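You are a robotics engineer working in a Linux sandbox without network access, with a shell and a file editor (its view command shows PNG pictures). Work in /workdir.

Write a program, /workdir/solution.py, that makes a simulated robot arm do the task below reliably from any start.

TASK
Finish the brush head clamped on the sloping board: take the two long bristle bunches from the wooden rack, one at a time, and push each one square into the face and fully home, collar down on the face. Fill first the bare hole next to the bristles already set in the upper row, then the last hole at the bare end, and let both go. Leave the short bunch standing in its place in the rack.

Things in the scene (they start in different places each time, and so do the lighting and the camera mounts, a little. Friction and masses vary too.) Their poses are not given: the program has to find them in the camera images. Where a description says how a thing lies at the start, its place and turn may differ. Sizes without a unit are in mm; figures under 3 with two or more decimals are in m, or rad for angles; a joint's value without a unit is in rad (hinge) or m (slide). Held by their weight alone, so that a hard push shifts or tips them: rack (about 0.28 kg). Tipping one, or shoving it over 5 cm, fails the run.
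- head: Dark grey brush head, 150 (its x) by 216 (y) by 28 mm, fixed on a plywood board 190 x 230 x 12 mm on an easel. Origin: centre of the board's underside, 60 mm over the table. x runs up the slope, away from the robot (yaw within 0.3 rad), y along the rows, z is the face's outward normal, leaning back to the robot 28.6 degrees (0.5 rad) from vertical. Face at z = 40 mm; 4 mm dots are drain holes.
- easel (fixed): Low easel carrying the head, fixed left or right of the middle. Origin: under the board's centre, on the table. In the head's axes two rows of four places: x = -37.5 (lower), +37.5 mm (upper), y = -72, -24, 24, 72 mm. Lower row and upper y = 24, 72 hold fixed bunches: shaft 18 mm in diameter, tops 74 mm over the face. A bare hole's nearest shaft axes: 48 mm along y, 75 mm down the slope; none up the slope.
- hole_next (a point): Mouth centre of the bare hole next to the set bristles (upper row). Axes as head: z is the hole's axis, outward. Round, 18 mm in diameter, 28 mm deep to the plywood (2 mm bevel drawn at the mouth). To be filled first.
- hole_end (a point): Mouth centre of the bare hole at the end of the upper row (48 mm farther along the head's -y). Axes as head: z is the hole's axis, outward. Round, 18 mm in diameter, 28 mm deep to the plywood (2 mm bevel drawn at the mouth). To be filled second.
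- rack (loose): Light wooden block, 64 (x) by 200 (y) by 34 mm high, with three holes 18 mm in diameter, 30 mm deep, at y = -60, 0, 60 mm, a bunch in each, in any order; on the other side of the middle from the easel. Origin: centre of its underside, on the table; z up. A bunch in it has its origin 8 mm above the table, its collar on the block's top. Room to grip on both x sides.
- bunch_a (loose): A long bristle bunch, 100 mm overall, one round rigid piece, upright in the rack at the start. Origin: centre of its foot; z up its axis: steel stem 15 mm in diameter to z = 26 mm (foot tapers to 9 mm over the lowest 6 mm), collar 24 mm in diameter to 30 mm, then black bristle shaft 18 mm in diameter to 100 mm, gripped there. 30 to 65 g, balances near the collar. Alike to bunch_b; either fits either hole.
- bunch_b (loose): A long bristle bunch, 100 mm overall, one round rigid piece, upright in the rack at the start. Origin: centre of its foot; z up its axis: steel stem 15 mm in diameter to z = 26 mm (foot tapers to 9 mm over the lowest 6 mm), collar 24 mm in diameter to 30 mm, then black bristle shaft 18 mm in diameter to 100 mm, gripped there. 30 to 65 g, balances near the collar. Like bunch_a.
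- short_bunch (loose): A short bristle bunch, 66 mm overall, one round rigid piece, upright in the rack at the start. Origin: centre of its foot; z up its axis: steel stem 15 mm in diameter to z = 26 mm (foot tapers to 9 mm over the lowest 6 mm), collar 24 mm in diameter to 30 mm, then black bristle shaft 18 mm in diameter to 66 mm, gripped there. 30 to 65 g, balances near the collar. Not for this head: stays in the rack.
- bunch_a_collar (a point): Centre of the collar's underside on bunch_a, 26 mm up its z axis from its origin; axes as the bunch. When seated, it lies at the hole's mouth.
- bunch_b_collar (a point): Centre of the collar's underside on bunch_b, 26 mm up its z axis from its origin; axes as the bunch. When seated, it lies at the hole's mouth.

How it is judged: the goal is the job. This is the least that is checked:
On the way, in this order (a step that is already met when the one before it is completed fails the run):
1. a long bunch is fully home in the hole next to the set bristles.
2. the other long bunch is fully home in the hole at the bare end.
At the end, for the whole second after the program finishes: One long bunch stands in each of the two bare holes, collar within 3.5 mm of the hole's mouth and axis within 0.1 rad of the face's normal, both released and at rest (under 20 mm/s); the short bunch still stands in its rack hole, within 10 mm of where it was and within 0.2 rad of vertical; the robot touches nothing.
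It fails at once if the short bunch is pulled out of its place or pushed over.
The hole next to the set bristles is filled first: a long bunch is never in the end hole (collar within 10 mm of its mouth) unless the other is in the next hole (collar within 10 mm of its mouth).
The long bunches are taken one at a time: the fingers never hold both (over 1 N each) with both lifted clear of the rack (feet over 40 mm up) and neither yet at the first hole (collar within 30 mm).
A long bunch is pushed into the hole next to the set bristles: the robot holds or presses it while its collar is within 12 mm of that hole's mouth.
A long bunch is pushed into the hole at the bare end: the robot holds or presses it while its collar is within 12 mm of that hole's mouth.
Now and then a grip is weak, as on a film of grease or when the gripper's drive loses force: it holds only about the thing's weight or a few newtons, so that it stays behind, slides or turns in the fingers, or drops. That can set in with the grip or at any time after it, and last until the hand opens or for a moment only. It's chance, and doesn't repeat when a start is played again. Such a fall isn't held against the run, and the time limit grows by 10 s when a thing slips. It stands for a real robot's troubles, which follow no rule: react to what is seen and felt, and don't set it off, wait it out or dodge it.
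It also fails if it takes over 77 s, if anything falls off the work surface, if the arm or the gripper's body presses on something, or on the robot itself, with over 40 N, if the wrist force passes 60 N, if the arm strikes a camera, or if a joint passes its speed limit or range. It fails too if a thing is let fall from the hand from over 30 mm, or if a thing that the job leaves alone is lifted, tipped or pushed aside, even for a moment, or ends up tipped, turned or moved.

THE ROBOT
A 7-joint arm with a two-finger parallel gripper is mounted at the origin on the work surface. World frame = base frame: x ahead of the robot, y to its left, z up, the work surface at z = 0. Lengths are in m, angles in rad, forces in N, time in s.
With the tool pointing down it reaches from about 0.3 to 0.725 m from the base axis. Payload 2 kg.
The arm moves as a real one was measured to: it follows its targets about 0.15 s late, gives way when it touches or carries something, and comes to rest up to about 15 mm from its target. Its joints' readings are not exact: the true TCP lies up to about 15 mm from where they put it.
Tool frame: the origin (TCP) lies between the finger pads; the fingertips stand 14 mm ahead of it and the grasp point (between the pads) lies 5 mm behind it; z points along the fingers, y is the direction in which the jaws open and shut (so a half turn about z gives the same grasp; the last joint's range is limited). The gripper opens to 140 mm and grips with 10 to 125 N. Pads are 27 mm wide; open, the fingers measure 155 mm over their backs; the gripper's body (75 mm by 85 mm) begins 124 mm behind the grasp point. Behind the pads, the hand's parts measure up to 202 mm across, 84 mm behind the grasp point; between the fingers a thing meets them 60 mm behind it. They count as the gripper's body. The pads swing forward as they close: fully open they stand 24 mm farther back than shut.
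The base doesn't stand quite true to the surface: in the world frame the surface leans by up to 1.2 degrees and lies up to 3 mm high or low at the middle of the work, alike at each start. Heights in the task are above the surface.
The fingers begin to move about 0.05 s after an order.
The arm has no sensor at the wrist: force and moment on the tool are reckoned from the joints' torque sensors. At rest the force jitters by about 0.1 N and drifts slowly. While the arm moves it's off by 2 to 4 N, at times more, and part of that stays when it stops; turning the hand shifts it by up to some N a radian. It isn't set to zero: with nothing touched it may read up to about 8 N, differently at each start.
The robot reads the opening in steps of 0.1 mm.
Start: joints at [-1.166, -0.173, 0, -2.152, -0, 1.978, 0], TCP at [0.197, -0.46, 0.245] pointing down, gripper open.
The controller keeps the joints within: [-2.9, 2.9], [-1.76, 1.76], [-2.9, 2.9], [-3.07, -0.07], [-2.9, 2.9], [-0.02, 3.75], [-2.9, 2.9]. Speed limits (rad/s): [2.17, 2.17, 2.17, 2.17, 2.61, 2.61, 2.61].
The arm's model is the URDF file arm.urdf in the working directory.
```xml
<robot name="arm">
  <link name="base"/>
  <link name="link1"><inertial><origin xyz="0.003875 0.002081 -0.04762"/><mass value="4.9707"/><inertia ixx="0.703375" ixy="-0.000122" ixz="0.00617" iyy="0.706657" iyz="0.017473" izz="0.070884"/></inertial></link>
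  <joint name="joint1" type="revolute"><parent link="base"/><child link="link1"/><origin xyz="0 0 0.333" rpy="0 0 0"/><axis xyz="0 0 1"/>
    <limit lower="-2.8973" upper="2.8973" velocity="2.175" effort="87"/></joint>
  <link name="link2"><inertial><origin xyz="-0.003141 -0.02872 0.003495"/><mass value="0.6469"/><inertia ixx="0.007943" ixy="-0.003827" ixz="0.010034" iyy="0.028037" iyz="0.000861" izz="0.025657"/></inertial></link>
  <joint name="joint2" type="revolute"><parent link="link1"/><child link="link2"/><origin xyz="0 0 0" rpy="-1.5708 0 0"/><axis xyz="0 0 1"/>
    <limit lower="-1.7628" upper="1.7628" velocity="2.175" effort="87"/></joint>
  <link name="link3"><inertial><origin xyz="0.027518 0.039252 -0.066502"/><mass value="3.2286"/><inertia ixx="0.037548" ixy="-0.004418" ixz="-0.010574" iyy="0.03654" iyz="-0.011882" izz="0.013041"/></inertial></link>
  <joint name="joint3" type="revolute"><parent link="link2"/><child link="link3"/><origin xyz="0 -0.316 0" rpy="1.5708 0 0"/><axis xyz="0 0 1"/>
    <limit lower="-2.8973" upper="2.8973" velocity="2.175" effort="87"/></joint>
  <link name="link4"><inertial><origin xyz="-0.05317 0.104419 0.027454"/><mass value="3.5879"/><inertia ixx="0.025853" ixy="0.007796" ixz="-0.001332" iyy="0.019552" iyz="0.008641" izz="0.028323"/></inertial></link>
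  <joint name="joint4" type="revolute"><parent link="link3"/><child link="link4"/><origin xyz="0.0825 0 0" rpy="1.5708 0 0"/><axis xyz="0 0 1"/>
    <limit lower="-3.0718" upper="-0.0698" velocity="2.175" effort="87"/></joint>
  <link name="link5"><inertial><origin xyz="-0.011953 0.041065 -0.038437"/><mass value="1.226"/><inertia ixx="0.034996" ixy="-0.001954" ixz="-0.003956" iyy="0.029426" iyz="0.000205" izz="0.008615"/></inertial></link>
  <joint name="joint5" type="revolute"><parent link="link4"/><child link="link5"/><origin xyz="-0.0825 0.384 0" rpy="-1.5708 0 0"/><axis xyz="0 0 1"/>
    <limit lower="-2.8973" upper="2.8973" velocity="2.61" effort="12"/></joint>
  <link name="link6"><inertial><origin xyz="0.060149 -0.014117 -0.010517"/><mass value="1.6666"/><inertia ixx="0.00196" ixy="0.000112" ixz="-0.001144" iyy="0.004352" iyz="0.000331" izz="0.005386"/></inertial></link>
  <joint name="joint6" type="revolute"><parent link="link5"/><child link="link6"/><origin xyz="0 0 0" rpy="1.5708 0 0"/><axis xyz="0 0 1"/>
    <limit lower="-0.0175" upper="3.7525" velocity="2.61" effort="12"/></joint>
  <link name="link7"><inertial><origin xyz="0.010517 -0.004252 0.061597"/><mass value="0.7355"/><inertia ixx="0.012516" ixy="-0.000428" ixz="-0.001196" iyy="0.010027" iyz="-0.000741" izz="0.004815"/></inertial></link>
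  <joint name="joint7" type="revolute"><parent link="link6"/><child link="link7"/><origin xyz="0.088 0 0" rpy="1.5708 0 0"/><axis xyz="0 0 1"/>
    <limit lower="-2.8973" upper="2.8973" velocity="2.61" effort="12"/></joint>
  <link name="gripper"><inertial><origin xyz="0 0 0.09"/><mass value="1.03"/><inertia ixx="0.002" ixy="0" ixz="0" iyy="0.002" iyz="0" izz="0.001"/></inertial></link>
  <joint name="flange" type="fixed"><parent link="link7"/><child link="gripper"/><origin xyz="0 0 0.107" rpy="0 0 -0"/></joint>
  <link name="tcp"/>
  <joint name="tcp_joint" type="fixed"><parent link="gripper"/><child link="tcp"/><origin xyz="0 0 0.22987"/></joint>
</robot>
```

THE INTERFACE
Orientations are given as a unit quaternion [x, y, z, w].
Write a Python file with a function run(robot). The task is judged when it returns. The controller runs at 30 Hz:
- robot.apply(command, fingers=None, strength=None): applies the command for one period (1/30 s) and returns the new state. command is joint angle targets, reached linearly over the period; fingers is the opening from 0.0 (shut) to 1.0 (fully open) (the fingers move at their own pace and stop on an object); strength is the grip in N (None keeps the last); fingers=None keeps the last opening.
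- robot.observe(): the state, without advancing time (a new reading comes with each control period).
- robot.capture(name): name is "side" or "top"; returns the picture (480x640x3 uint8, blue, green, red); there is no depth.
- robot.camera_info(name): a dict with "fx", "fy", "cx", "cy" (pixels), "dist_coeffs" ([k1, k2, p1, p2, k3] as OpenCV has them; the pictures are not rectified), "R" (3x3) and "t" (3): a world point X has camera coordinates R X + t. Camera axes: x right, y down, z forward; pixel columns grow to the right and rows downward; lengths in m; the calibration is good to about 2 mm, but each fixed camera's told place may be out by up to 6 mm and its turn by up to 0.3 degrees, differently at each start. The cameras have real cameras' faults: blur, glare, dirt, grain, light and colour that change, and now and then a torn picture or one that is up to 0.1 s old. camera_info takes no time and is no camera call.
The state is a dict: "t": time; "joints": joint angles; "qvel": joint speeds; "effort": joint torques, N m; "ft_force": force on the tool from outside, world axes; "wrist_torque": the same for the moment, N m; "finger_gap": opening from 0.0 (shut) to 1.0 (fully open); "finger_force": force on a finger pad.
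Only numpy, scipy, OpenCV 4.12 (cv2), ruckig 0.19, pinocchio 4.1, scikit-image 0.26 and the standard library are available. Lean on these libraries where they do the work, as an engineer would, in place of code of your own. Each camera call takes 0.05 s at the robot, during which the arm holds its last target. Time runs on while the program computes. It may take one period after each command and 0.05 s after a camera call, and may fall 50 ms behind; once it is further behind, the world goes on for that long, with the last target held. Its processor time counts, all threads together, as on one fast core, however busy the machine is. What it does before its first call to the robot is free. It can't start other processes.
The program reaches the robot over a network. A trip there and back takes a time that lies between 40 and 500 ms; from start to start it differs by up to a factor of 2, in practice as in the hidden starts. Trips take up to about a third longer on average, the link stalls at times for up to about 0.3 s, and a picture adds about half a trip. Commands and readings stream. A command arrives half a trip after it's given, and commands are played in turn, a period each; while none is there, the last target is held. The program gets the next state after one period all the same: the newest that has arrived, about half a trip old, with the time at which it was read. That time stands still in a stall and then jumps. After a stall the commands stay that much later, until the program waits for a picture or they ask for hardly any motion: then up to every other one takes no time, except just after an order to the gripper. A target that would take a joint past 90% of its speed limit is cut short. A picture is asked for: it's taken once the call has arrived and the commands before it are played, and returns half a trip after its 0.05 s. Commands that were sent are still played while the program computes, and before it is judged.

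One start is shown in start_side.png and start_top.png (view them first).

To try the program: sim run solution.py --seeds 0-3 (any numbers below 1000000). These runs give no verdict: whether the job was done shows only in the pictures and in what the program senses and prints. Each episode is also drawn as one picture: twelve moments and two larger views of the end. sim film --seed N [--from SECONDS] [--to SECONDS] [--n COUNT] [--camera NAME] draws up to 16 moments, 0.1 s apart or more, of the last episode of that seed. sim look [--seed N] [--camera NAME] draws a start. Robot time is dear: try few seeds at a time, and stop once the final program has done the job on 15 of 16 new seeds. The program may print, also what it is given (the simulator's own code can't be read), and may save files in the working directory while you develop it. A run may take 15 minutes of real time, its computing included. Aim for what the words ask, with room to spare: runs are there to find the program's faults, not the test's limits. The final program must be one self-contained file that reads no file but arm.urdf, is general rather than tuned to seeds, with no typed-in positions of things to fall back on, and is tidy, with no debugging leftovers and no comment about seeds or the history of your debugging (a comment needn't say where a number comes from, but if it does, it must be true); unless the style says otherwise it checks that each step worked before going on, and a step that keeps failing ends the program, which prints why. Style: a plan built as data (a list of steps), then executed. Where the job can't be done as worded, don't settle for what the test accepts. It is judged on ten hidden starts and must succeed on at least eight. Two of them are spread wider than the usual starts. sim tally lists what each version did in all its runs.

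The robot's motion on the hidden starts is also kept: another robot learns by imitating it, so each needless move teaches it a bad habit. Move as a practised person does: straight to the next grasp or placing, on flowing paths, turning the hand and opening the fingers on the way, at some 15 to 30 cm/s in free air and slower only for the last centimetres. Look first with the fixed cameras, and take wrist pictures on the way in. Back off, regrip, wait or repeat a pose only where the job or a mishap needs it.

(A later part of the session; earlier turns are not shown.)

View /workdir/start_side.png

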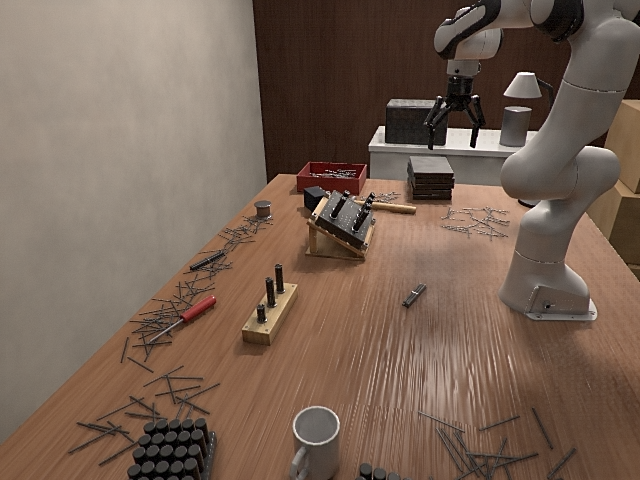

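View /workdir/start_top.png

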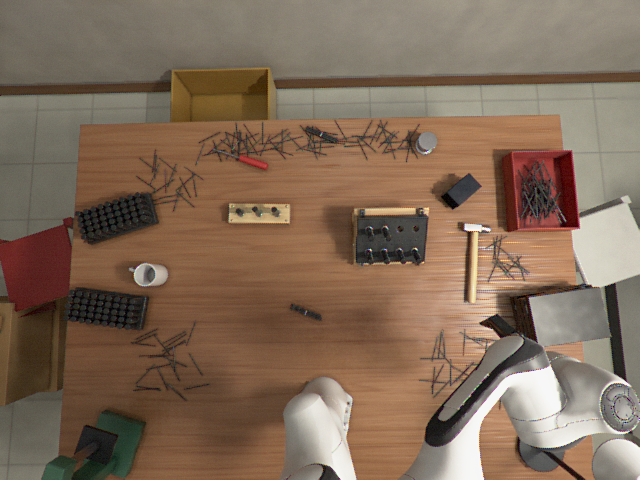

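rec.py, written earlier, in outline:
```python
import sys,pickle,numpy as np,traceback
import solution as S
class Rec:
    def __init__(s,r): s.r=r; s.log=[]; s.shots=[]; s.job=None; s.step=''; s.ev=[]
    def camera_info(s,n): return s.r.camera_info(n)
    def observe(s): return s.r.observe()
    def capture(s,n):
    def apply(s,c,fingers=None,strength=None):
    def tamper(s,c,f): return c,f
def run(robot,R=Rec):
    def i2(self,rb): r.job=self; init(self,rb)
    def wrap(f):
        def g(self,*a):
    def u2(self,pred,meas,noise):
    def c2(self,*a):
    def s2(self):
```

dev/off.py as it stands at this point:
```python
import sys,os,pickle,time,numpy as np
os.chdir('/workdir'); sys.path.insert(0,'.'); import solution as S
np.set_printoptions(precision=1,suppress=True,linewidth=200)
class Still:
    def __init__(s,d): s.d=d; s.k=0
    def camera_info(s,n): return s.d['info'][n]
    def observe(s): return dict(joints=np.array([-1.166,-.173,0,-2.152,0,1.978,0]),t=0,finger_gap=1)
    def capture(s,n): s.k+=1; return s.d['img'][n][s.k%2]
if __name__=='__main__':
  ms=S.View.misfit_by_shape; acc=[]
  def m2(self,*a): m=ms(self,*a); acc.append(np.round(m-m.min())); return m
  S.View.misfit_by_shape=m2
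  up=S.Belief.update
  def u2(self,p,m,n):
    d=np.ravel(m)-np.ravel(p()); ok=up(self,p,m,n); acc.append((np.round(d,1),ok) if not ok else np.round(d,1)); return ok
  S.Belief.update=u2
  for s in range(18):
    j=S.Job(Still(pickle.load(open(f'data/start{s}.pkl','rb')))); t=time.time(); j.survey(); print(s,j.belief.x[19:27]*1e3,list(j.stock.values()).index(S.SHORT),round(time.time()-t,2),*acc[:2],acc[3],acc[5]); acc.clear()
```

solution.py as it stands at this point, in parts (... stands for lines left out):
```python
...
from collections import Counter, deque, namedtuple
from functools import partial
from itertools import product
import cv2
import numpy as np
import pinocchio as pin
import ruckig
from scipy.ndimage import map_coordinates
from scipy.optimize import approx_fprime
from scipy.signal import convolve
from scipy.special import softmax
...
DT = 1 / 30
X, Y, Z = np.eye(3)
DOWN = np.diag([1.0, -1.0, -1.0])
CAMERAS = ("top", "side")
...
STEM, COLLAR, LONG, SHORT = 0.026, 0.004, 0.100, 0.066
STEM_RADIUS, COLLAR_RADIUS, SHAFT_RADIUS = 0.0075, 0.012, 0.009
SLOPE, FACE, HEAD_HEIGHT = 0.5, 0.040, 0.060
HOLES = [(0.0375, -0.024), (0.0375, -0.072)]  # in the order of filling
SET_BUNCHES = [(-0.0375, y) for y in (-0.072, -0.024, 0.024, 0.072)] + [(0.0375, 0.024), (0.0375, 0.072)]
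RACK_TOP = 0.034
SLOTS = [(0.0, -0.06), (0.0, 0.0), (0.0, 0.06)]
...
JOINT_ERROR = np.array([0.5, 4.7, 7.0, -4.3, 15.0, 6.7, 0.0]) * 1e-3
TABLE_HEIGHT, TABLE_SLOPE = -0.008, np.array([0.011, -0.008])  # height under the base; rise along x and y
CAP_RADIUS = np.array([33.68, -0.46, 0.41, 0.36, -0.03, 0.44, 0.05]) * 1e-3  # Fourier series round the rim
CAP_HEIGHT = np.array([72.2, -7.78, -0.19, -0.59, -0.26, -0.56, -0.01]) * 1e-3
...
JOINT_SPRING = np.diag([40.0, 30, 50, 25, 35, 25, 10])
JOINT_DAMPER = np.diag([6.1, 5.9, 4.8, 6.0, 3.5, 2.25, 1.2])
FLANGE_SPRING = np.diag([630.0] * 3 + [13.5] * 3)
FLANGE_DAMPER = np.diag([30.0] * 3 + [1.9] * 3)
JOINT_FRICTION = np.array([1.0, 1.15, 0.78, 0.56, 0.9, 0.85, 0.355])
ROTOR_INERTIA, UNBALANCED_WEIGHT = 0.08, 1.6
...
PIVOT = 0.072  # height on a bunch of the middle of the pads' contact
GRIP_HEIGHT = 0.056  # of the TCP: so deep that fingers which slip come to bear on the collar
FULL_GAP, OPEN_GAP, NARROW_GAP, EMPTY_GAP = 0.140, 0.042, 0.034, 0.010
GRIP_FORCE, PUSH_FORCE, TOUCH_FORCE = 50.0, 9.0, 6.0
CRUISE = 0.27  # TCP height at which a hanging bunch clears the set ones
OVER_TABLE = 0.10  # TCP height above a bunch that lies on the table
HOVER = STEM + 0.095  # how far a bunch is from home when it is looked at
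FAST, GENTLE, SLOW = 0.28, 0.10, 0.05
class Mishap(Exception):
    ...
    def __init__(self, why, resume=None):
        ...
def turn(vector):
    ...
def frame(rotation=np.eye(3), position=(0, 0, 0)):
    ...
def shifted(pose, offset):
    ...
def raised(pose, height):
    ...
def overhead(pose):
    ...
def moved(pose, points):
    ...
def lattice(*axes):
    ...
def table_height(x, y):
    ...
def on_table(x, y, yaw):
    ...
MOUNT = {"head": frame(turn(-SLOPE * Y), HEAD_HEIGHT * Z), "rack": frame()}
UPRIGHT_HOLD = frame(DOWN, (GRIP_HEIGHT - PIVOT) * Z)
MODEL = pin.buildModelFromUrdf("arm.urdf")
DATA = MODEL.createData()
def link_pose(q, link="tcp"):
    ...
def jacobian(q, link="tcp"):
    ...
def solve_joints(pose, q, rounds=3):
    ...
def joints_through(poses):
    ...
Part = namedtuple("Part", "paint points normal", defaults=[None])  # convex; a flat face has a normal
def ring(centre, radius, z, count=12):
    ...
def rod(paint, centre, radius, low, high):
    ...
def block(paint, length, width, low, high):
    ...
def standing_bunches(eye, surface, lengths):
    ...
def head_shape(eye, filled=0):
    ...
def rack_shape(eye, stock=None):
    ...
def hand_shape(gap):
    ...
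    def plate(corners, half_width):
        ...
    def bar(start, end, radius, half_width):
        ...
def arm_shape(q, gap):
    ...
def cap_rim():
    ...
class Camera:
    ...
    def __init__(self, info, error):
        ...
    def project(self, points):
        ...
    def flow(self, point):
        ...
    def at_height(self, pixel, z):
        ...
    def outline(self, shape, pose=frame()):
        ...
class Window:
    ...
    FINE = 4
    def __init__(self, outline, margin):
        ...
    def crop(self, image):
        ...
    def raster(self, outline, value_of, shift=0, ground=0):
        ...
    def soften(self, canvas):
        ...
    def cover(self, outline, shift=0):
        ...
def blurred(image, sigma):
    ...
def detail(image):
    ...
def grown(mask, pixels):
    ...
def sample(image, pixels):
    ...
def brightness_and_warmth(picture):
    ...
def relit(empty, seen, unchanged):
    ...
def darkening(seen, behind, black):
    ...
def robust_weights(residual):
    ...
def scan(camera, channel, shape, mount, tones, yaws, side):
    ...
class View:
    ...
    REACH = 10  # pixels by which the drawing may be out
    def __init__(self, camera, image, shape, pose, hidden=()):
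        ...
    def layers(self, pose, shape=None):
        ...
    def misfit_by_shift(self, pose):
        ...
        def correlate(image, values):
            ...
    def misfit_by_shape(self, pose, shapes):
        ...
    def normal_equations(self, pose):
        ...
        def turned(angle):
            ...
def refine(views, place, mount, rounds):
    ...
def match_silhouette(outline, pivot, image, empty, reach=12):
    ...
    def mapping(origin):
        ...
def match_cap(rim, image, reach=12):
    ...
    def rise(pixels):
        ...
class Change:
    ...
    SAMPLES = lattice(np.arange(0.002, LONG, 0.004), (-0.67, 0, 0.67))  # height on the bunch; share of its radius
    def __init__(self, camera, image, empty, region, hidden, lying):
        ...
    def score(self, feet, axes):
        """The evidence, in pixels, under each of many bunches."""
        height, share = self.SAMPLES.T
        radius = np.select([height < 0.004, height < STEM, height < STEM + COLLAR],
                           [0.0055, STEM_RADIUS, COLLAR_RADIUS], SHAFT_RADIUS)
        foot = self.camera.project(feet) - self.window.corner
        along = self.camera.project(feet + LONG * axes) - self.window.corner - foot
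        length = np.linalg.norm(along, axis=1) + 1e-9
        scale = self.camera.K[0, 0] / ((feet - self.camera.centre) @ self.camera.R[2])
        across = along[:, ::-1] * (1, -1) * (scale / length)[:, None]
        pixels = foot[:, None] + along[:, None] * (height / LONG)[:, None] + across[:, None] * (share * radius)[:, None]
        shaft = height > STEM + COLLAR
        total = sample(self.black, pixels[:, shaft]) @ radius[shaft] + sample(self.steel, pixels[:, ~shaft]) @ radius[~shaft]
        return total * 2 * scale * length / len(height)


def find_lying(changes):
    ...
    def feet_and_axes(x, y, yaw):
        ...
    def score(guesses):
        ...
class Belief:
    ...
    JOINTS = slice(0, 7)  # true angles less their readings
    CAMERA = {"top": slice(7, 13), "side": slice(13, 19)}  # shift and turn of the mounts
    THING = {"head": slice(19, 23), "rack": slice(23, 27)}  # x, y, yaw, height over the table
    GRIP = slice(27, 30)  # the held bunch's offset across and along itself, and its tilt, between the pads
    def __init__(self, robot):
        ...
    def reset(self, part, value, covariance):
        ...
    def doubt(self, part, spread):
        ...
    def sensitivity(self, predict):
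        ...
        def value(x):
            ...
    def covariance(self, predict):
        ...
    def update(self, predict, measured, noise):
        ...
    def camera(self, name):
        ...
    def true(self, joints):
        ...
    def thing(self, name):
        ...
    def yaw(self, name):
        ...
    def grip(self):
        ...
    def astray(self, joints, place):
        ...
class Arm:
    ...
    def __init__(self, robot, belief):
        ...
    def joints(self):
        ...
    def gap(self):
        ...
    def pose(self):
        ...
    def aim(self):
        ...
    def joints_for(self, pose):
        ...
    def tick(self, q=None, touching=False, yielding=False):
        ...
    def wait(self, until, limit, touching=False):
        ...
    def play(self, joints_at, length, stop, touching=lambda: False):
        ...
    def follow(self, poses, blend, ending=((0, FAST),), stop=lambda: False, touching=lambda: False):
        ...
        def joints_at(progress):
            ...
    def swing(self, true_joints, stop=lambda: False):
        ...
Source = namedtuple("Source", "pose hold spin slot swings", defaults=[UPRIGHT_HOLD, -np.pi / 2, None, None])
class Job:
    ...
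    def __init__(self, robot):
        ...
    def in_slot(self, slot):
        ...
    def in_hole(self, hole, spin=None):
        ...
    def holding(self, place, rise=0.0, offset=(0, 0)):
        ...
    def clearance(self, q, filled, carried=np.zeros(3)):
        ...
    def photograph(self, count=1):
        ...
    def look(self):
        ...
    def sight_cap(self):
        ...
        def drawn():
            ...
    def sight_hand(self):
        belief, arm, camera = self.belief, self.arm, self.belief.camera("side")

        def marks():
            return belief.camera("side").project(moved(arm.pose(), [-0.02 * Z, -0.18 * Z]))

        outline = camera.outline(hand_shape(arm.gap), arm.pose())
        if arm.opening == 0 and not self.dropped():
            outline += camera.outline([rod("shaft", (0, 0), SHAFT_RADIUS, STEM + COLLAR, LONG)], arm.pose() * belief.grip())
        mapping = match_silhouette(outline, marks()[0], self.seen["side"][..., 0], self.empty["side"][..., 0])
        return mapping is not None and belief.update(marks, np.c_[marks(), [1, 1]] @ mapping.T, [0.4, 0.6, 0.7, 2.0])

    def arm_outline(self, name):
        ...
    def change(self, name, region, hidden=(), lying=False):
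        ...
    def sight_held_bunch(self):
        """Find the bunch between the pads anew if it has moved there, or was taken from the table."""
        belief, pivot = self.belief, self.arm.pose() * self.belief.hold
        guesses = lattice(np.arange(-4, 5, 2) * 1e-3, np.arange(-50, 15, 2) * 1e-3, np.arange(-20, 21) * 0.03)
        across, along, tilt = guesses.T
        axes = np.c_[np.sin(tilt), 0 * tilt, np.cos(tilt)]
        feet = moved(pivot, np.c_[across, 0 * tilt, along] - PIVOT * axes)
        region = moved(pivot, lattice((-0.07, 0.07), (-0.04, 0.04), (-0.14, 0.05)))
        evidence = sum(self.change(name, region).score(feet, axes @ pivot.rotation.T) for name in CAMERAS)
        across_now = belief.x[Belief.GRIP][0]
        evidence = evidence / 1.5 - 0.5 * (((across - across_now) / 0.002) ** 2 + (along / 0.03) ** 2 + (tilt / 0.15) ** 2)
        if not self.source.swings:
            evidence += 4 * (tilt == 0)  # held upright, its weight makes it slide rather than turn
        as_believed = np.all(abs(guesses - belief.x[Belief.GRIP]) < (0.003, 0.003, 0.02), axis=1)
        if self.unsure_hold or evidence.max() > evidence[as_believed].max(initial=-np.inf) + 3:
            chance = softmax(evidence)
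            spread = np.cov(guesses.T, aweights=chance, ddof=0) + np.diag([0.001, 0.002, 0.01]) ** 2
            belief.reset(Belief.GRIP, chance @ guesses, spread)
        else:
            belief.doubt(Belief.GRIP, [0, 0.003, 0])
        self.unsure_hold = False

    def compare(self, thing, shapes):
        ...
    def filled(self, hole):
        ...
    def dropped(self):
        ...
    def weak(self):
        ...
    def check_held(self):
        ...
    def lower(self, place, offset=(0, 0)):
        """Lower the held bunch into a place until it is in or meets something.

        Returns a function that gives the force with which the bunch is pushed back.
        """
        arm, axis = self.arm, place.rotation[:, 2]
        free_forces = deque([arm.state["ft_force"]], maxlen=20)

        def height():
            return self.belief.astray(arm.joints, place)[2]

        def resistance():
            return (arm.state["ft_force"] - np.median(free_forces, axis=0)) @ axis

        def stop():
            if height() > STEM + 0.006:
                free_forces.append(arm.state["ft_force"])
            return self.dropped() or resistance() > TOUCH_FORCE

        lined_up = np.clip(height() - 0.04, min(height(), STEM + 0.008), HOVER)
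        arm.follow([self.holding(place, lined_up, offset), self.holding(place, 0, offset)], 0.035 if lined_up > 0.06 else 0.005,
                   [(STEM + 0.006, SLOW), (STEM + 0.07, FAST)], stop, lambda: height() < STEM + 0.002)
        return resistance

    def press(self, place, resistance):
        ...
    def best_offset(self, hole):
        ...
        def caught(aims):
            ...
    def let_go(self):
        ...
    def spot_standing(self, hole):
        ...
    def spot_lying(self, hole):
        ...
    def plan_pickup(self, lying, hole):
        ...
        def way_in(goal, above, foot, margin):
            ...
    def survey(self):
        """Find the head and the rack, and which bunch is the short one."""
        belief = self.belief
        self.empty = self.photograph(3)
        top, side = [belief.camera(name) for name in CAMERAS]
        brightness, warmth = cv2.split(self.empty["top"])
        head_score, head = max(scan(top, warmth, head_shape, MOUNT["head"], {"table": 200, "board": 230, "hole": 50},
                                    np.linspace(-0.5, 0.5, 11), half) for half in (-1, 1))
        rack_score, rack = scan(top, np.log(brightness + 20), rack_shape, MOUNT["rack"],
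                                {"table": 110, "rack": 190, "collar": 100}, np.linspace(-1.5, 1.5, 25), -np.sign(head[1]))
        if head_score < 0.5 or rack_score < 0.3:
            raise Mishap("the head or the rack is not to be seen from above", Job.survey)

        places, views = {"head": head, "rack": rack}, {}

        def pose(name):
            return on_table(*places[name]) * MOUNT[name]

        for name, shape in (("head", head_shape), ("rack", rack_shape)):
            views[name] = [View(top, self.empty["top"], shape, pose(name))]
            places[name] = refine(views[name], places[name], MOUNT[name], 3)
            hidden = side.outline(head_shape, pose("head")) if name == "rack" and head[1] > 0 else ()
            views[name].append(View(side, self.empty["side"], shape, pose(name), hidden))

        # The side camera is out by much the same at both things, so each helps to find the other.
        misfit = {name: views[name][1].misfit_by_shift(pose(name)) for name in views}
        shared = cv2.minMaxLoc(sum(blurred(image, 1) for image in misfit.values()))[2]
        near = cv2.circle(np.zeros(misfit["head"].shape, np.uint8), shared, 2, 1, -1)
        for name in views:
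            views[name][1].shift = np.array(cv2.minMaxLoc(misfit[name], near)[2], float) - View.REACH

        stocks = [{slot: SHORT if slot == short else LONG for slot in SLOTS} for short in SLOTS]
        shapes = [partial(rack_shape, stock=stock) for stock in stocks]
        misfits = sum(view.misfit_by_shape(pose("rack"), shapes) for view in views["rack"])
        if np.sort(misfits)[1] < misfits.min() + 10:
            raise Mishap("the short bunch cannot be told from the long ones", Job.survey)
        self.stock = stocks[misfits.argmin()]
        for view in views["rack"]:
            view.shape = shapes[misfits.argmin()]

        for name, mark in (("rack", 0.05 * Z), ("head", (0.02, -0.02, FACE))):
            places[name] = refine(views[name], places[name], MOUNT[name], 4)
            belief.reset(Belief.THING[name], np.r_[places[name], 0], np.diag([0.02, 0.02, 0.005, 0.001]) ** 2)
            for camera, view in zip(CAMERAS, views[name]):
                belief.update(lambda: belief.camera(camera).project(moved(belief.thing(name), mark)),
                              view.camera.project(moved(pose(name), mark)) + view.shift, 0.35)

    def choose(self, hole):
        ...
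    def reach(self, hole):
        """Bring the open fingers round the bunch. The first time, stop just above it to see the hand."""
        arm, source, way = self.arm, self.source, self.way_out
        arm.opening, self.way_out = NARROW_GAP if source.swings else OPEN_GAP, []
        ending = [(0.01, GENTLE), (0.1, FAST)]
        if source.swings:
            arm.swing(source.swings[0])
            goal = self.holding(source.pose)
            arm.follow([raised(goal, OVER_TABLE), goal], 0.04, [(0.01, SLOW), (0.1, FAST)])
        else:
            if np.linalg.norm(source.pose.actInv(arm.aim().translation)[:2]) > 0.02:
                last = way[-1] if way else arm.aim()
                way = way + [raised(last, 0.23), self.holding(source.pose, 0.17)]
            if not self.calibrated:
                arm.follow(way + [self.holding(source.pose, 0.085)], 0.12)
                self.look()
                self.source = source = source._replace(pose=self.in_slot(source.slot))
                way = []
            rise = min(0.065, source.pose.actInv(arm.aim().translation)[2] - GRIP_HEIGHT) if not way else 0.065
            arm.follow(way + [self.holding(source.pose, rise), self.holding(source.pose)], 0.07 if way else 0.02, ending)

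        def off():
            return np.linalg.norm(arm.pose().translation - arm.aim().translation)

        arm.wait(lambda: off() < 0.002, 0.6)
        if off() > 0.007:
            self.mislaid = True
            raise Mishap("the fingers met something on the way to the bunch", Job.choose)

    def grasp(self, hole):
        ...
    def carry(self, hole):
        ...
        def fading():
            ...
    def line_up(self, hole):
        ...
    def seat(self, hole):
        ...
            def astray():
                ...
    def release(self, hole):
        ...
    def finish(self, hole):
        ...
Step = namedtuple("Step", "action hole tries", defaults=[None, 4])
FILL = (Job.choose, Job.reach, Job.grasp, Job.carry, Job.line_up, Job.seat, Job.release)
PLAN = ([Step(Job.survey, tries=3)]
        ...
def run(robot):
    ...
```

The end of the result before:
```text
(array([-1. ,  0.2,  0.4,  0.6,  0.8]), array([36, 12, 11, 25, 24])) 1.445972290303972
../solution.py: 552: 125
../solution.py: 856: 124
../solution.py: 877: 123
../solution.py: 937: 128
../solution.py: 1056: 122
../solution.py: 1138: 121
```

```bash
cd /workdir && python - <<'E'
s=open('solution.py').read()
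def rep(a,b):
    global s
    assert s.count(a)==1,a
    s=s.replace(a,b)
rep('''        total = sample(self.black, pixels[:, shaft]) @ radius[shaft] + sample(self.steel, pixels[:, ~shaft]) @ radius[~shaft]
''','''        total = (sample(self.black, pixels[:, shaft]) @ radius[shaft]
                 + sample(self.steel, pixels[:, ~shaft]) @ radius[~shaft])
''')
rep('''            outline += camera.outline([rod("shaft", (0, 0), SHAFT_RADIUS, STEM + COLLAR, LONG)], arm.pose() * belief.grip())
''','''            shaft = rod("shaft", (0, 0), SHAFT_RADIUS, STEM + COLLAR, LONG)
            outline += camera.outline([shaft], arm.pose() * belief.grip())
''')
rep('''        across_now = belief.x[Belief.GRIP][0]
        evidence = evidence / 1.5 - 0.5 * (((across - across_now) / 0.002) ** 2 + (along / 0.03) ** 2 + (tilt / 0.15) ** 2)
''','''        unlikely = ((guesses - (belief.x[Belief.GRIP][0], 0, 0)) / (0.002, 0.03, 0.15)) ** 2
        evidence = evidence / 1.5 - 0.5 * unlikely.sum(1)
''')
rep('''        arm.follow([self.holding(place, lined_up, offset), self.holding(place, 0, offset)], 0.035 if lined_up > 0.06 else 0.005,
                   [(STEM + 0.006, SLOW), (STEM + 0.07, FAST)], stop, lambda: height() < STEM + 0.002)
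''','''        arm.follow([self.holding(place, rise, offset) for rise in (lined_up, 0)], 0.035 if lined_up > 0.06 else 0.005,
                   [(STEM + 0.006, SLOW), (STEM + 0.07, FAST)], stop, lambda: height() < STEM + 0.002)
''')
rep('''        rack_score, rack = scan(top, np.log(brightness + 20), rack_shape, MOUNT["rack"],
                                {"table": 110, "rack": 190, "collar": 100}, np.linspace(-1.5, 1.5, 25), -np.sign(head[1]))
''','''        rack_score, rack = scan(top, np.log(brightness + 20), rack_shape, MOUNT["rack"],
                                {"table": 110, "rack": 190, "collar": 100}, np.linspace(-1.5, 1.5, 25),
                                -np.sign(head[1]))
''')
rep('''            rise = min(0.065, source.pose.actInv(arm.aim().translation)[2] - GRIP_HEIGHT) if not way else 0.065
            arm.follow(way + [self.holding(source.pose, rise), self.holding(source.pose)], 0.07 if way else 0.02, ending)
''','''            rise = 0.065 if way else min(0.065, source.pose.actInv(arm.aim().translation)[2] - GRIP_HEIGHT)
            way_down = [self.holding(source.pose, rise), self.holding(source.pose)]
            arm.follow(way + way_down, 0.07 if way else 0.02, ending)
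''')
open('solution.py','w').write(s)
E
awk 'length>120{print FILENAME": "FNR": "length}' solution.py
cat > miss.py <<'E'
# development only: spoils the believed head place by a few mm, to exercise the search by touch
import sys; sys.dont_write_bytecode=True; sys.path.insert(0,'/workdir')
import rec, numpy as np
class Inj(rec.Rec):
    done=False
    def tamper(s,c,f):
        if not s.done and s.step=='carry0':
            s.done=True; a=np.random.default_rng(int(s.shots[0]['im'].sum())).uniform(0,6.28); d=.0065*np.array([np.cos(a),np.sin(a)]); s.job.belief.x[19:21]+=d; print('offset',d*1e3)
        return c,f
def run(robot): rec.run(robot,Inj)
E
sim run miss.py --seeds 18-19
```

```text
seed 18: ran (21.43 s, 0.72 s of it while the program computed)
  peaks (forces smoothed over 0.04 s; joint_speed as a share of its limit): {'wrist_N': 21.5, 'joint_speed': 0.54}
  printed:
    offset [4.8 4.3]
    Both long bunches are home.
    survey:1.2 reach0:4.1 grasp0:0.2 carry0:2.2 line_up0:0.4 seat0:2.0 release0:0.2 reach1:3.0 grasp1:0.3 carry1:2.3 line_up1:0.6 seat1:2.0 release1:0.2 finish1:1.3
    reach0[-1.6 -1.2] reach0[-0.2  0.6  0.1  0.6] line_up0[ 0.8 -0.5] line_up0[ 0.1 -0.5  0.3 -0.4] seat0[-2.3  1.  -1.3] line_up1[ 0.  -0.2] line_up1[-0.2  0.1  0.1  0.2] head[  0. -44.] seat1[-1.2  0.7 -1.1] head[  0. -38.]
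    key 168226151 force drops []
seed 19: ran (24.42 s, 0.72 s of it while the program computed)
  peaks (forces smoothed over 0.04 s; joint_speed as a share of its limit): {'wrist_N': 14.24, 'joint_speed': 0.45}
  printed:
    offset [4.3 4.9]
    Both long bunches are home.
    survey:1.6 reach0:4.4 grasp0:0.3 carry0:2.7 line_up0:0.6 seat0:2.1 release0:0.2 reach1:3.5 grasp1:0.4 carry1:2.8 line_up1:0.8 seat1:2.1 release1:0.3 finish1:1.5
    reach0[-2.1 -3.2] reach0[-0.   0.5  0.1  0.5] line_up0[ 1.7 -1.1] line_up0[ 0.4 -0.1  0.2 -0.3] seat0[-3.1  1.5 -2. ] line_up1[-0.1  0.2] line_up1[ 0.4 -0.3  0.4 -0.3] head[  0. -23.] seat1[-1.5  1.2 -2. ] head[ 0. -5.]
    key 104582654 force drops []
seed 18 drawn, picture: /workdir/pics/film_34_18.png
seed 19 drawn, picture: /workdir/pics/film_34_19.png
2 run
```

```bash
cd /workdir && sed -i 's/d=.0065/d=.010/' miss.py && sim run miss.py --seeds 20-21
```

```text
seed 20: ran (24.77 s, 1.03 s of it while the program computed)
  peaks (forces smoothed over 0.04 s; joint_speed as a share of its limit): {'wrist_N': 32.2, 'joint_speed': 0.55}
  printed:
    offset [10.  -0.5]
    Both long bunches are home.
    survey:1.5 reach0:3.5 grasp0:0.2 carry0:2.9 line_up0:0.5 seat0:3.7 release0:0.2 reach1:3.7 grasp1:0.3 carry1:2.9 line_up1:0.5 seat1:2.0 release1:0.2 finish1:1.3
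    reach0[ 2.8 -2.2] reach0[0.3 0.4 0.5 0.4] line_up0[-1.4  1. ] line_up0[0.6 0.3 0.8 0.4] seat0[-4.5] seat0[ 1.1  7.6 -0.7] line_up1[-0.1  0.4] line_up1[0.3 0.3 0.2 0.3] head[  0. -43.] seat1[ 0.6 -0.3 -1.6] head[0. 6.]
    key 124887936 force drops []
seed 21: ran (37.94 s, 0.77 s of it while the program computed)
  peaks (forces smoothed over 0.04 s; joint_speed as a share of its limit): {'wrist_N': 27.35, 'joint_speed': 0.53}
  printed:
    offset [-0.2 10. ]
    Trying again at seat: the bunch does not go home.
    Both long bunches are home.
    survey:1.3 reach0:4.9 grasp0:0.3 carry0:3.2 line_up0:0.5 seat0:7.8 line_up0:0.5 seat0:6.0 release0:0.2 reach1:3.9 grasp1:0.3 carry1:3.6 line_up1:0.4 seat1:2.2 release1:0.2 finish1:1.4
    reach0[-1.  -0.7] reach0[0.4 0.7 0.3 0.7] line_up0[0.9 1.6] line_up0[-0.6  0.3 -0.4  0.4] seat0[3.9] seat0[0.2] seat0[0.] seat0[0.] line_up0[-0.   0.2] line_up0[-0.1  0.  -0.   0.1] seat0[-0.1] seat0[0.] seat0[-9.8 -0.9 -0.3] line_up1[-0.1  0.1] line_up1[-0.  -0.  -0.1 -0.1] head[   0. -127.] seat1[-1.4 -0.4  1.8] head[   0. -143.]
    key 110162903 force drops []
seed 20 drawn, picture: /workdir/pics/film_36_20.png
seed 21 drawn, picture: /workdir/pics/film_36_21.png
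2 run
```

View /workdir/pics/film_36_20.png

```bash
cd /workdir/dev && cat > fin.py <<'E'
from off import *
import cv2
from functools import partial
rows=[]
for key in sys.argv[1:]:
    d=pickle.load(open(f'data/r_{key}.pkl','rb'))
    class R:
        def camera_info(s,n): return d['info'][n]
        def observe(s): return d['shots'][-1]['st']
    j=S.Job(R()); j.belief.x=d['x'].copy(); row=[]
    for sh in d['shots'][-2:]:
        n=sh['cam']; cam=j.belief.camera(n); im=S.brightness_and_warmth(sh['im']); pose=j.belief.thing('head')
        shapes=[partial(S.head_shape,filled=c) for c in(1,2)]
        v=S.View(cam,im,shapes[0],pose,j.arm_outline(n)); m=v.misfit_by_shape(pose,shapes); print(key,n,m[0]-m[1],end='; ')
        c=cam.project(pose.act(np.array([.0375,-.06,.08]))).astype(int); crop=cv2.resize(sh['im'][c[1]-45:c[1]+45,c[0]-45:c[0]+45],None,fx=4,fy=4,interpolation=cv2.INTER_CUBIC); o=crop.copy()
        for p,poly in cam.outline(shapes[1],pose):
            if p=='shaft': cv2.polylines(o,[cv2.convexHull(((poly-c+45+.5)*4).astype(np.int32))],True,(0,255,0))
        for p,poly in j.arm_outline(n): cv2.polylines(o,[cv2.convexHull(((poly-c+45+.5)*4).astype(np.int32))],True,(0,0,255))
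        row+=[crop,o]
    print(); rows.append(np.hstack(row))
cv2.imwrite('/tmp/a.png',np.vstack(rows))
E
OMP_NUM_THREADS=1 python fin.py 124887936 104582654 168226151
```

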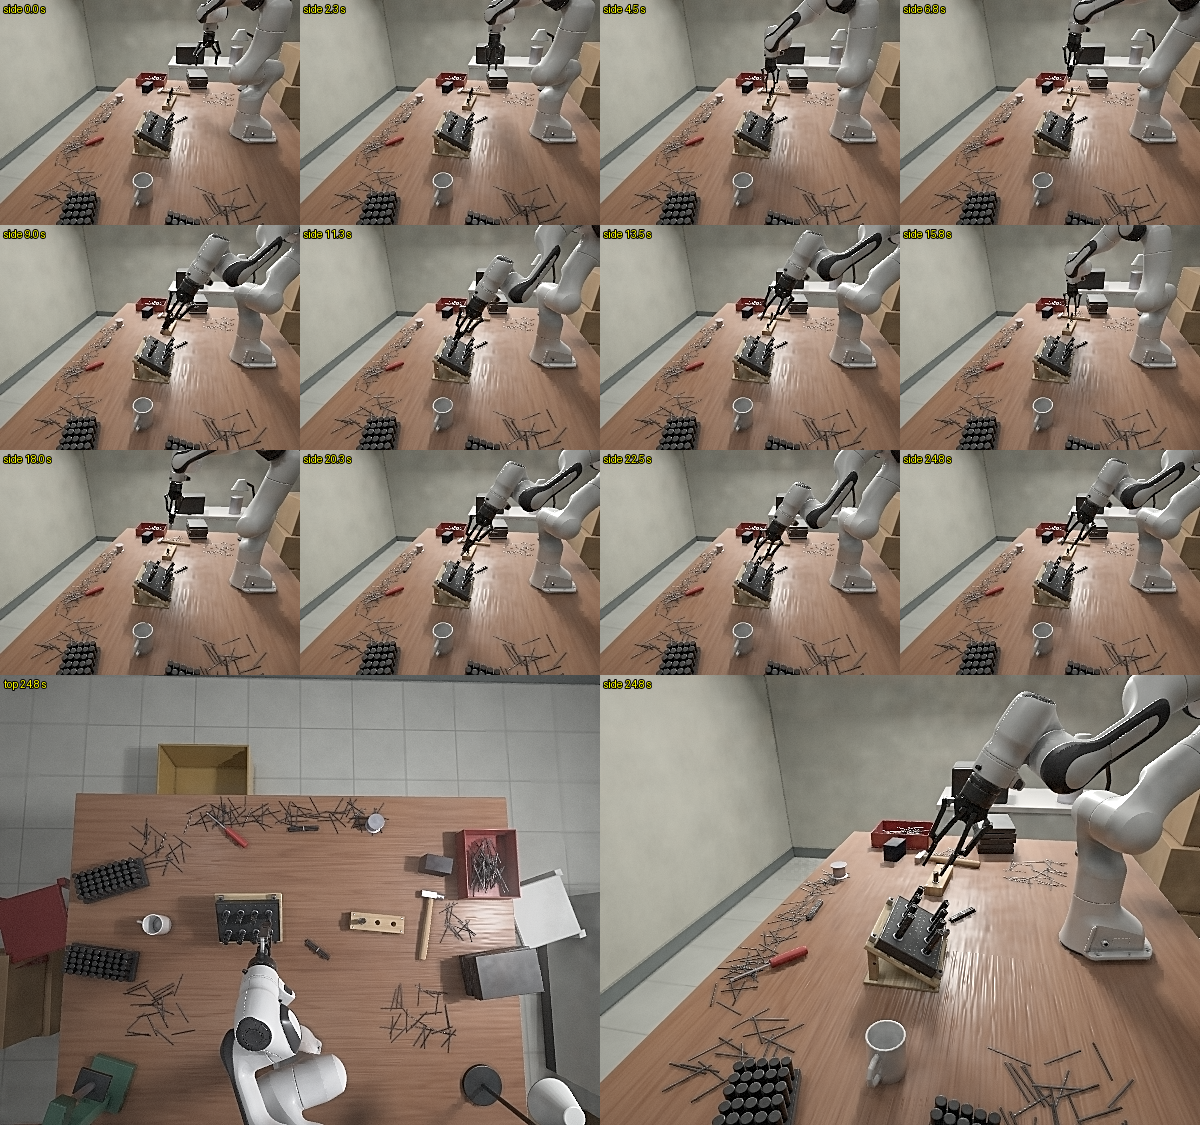

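```text
124887936 top -10.62453556060791; 124887936 side 5.000483989715576; 
104582654 top -14.297471523284912; 104582654 side 19.01310682296753; 
168226151 top 5.612484931945801; 168226151 side 32.267422676086426;
```

View /tmp/a.png

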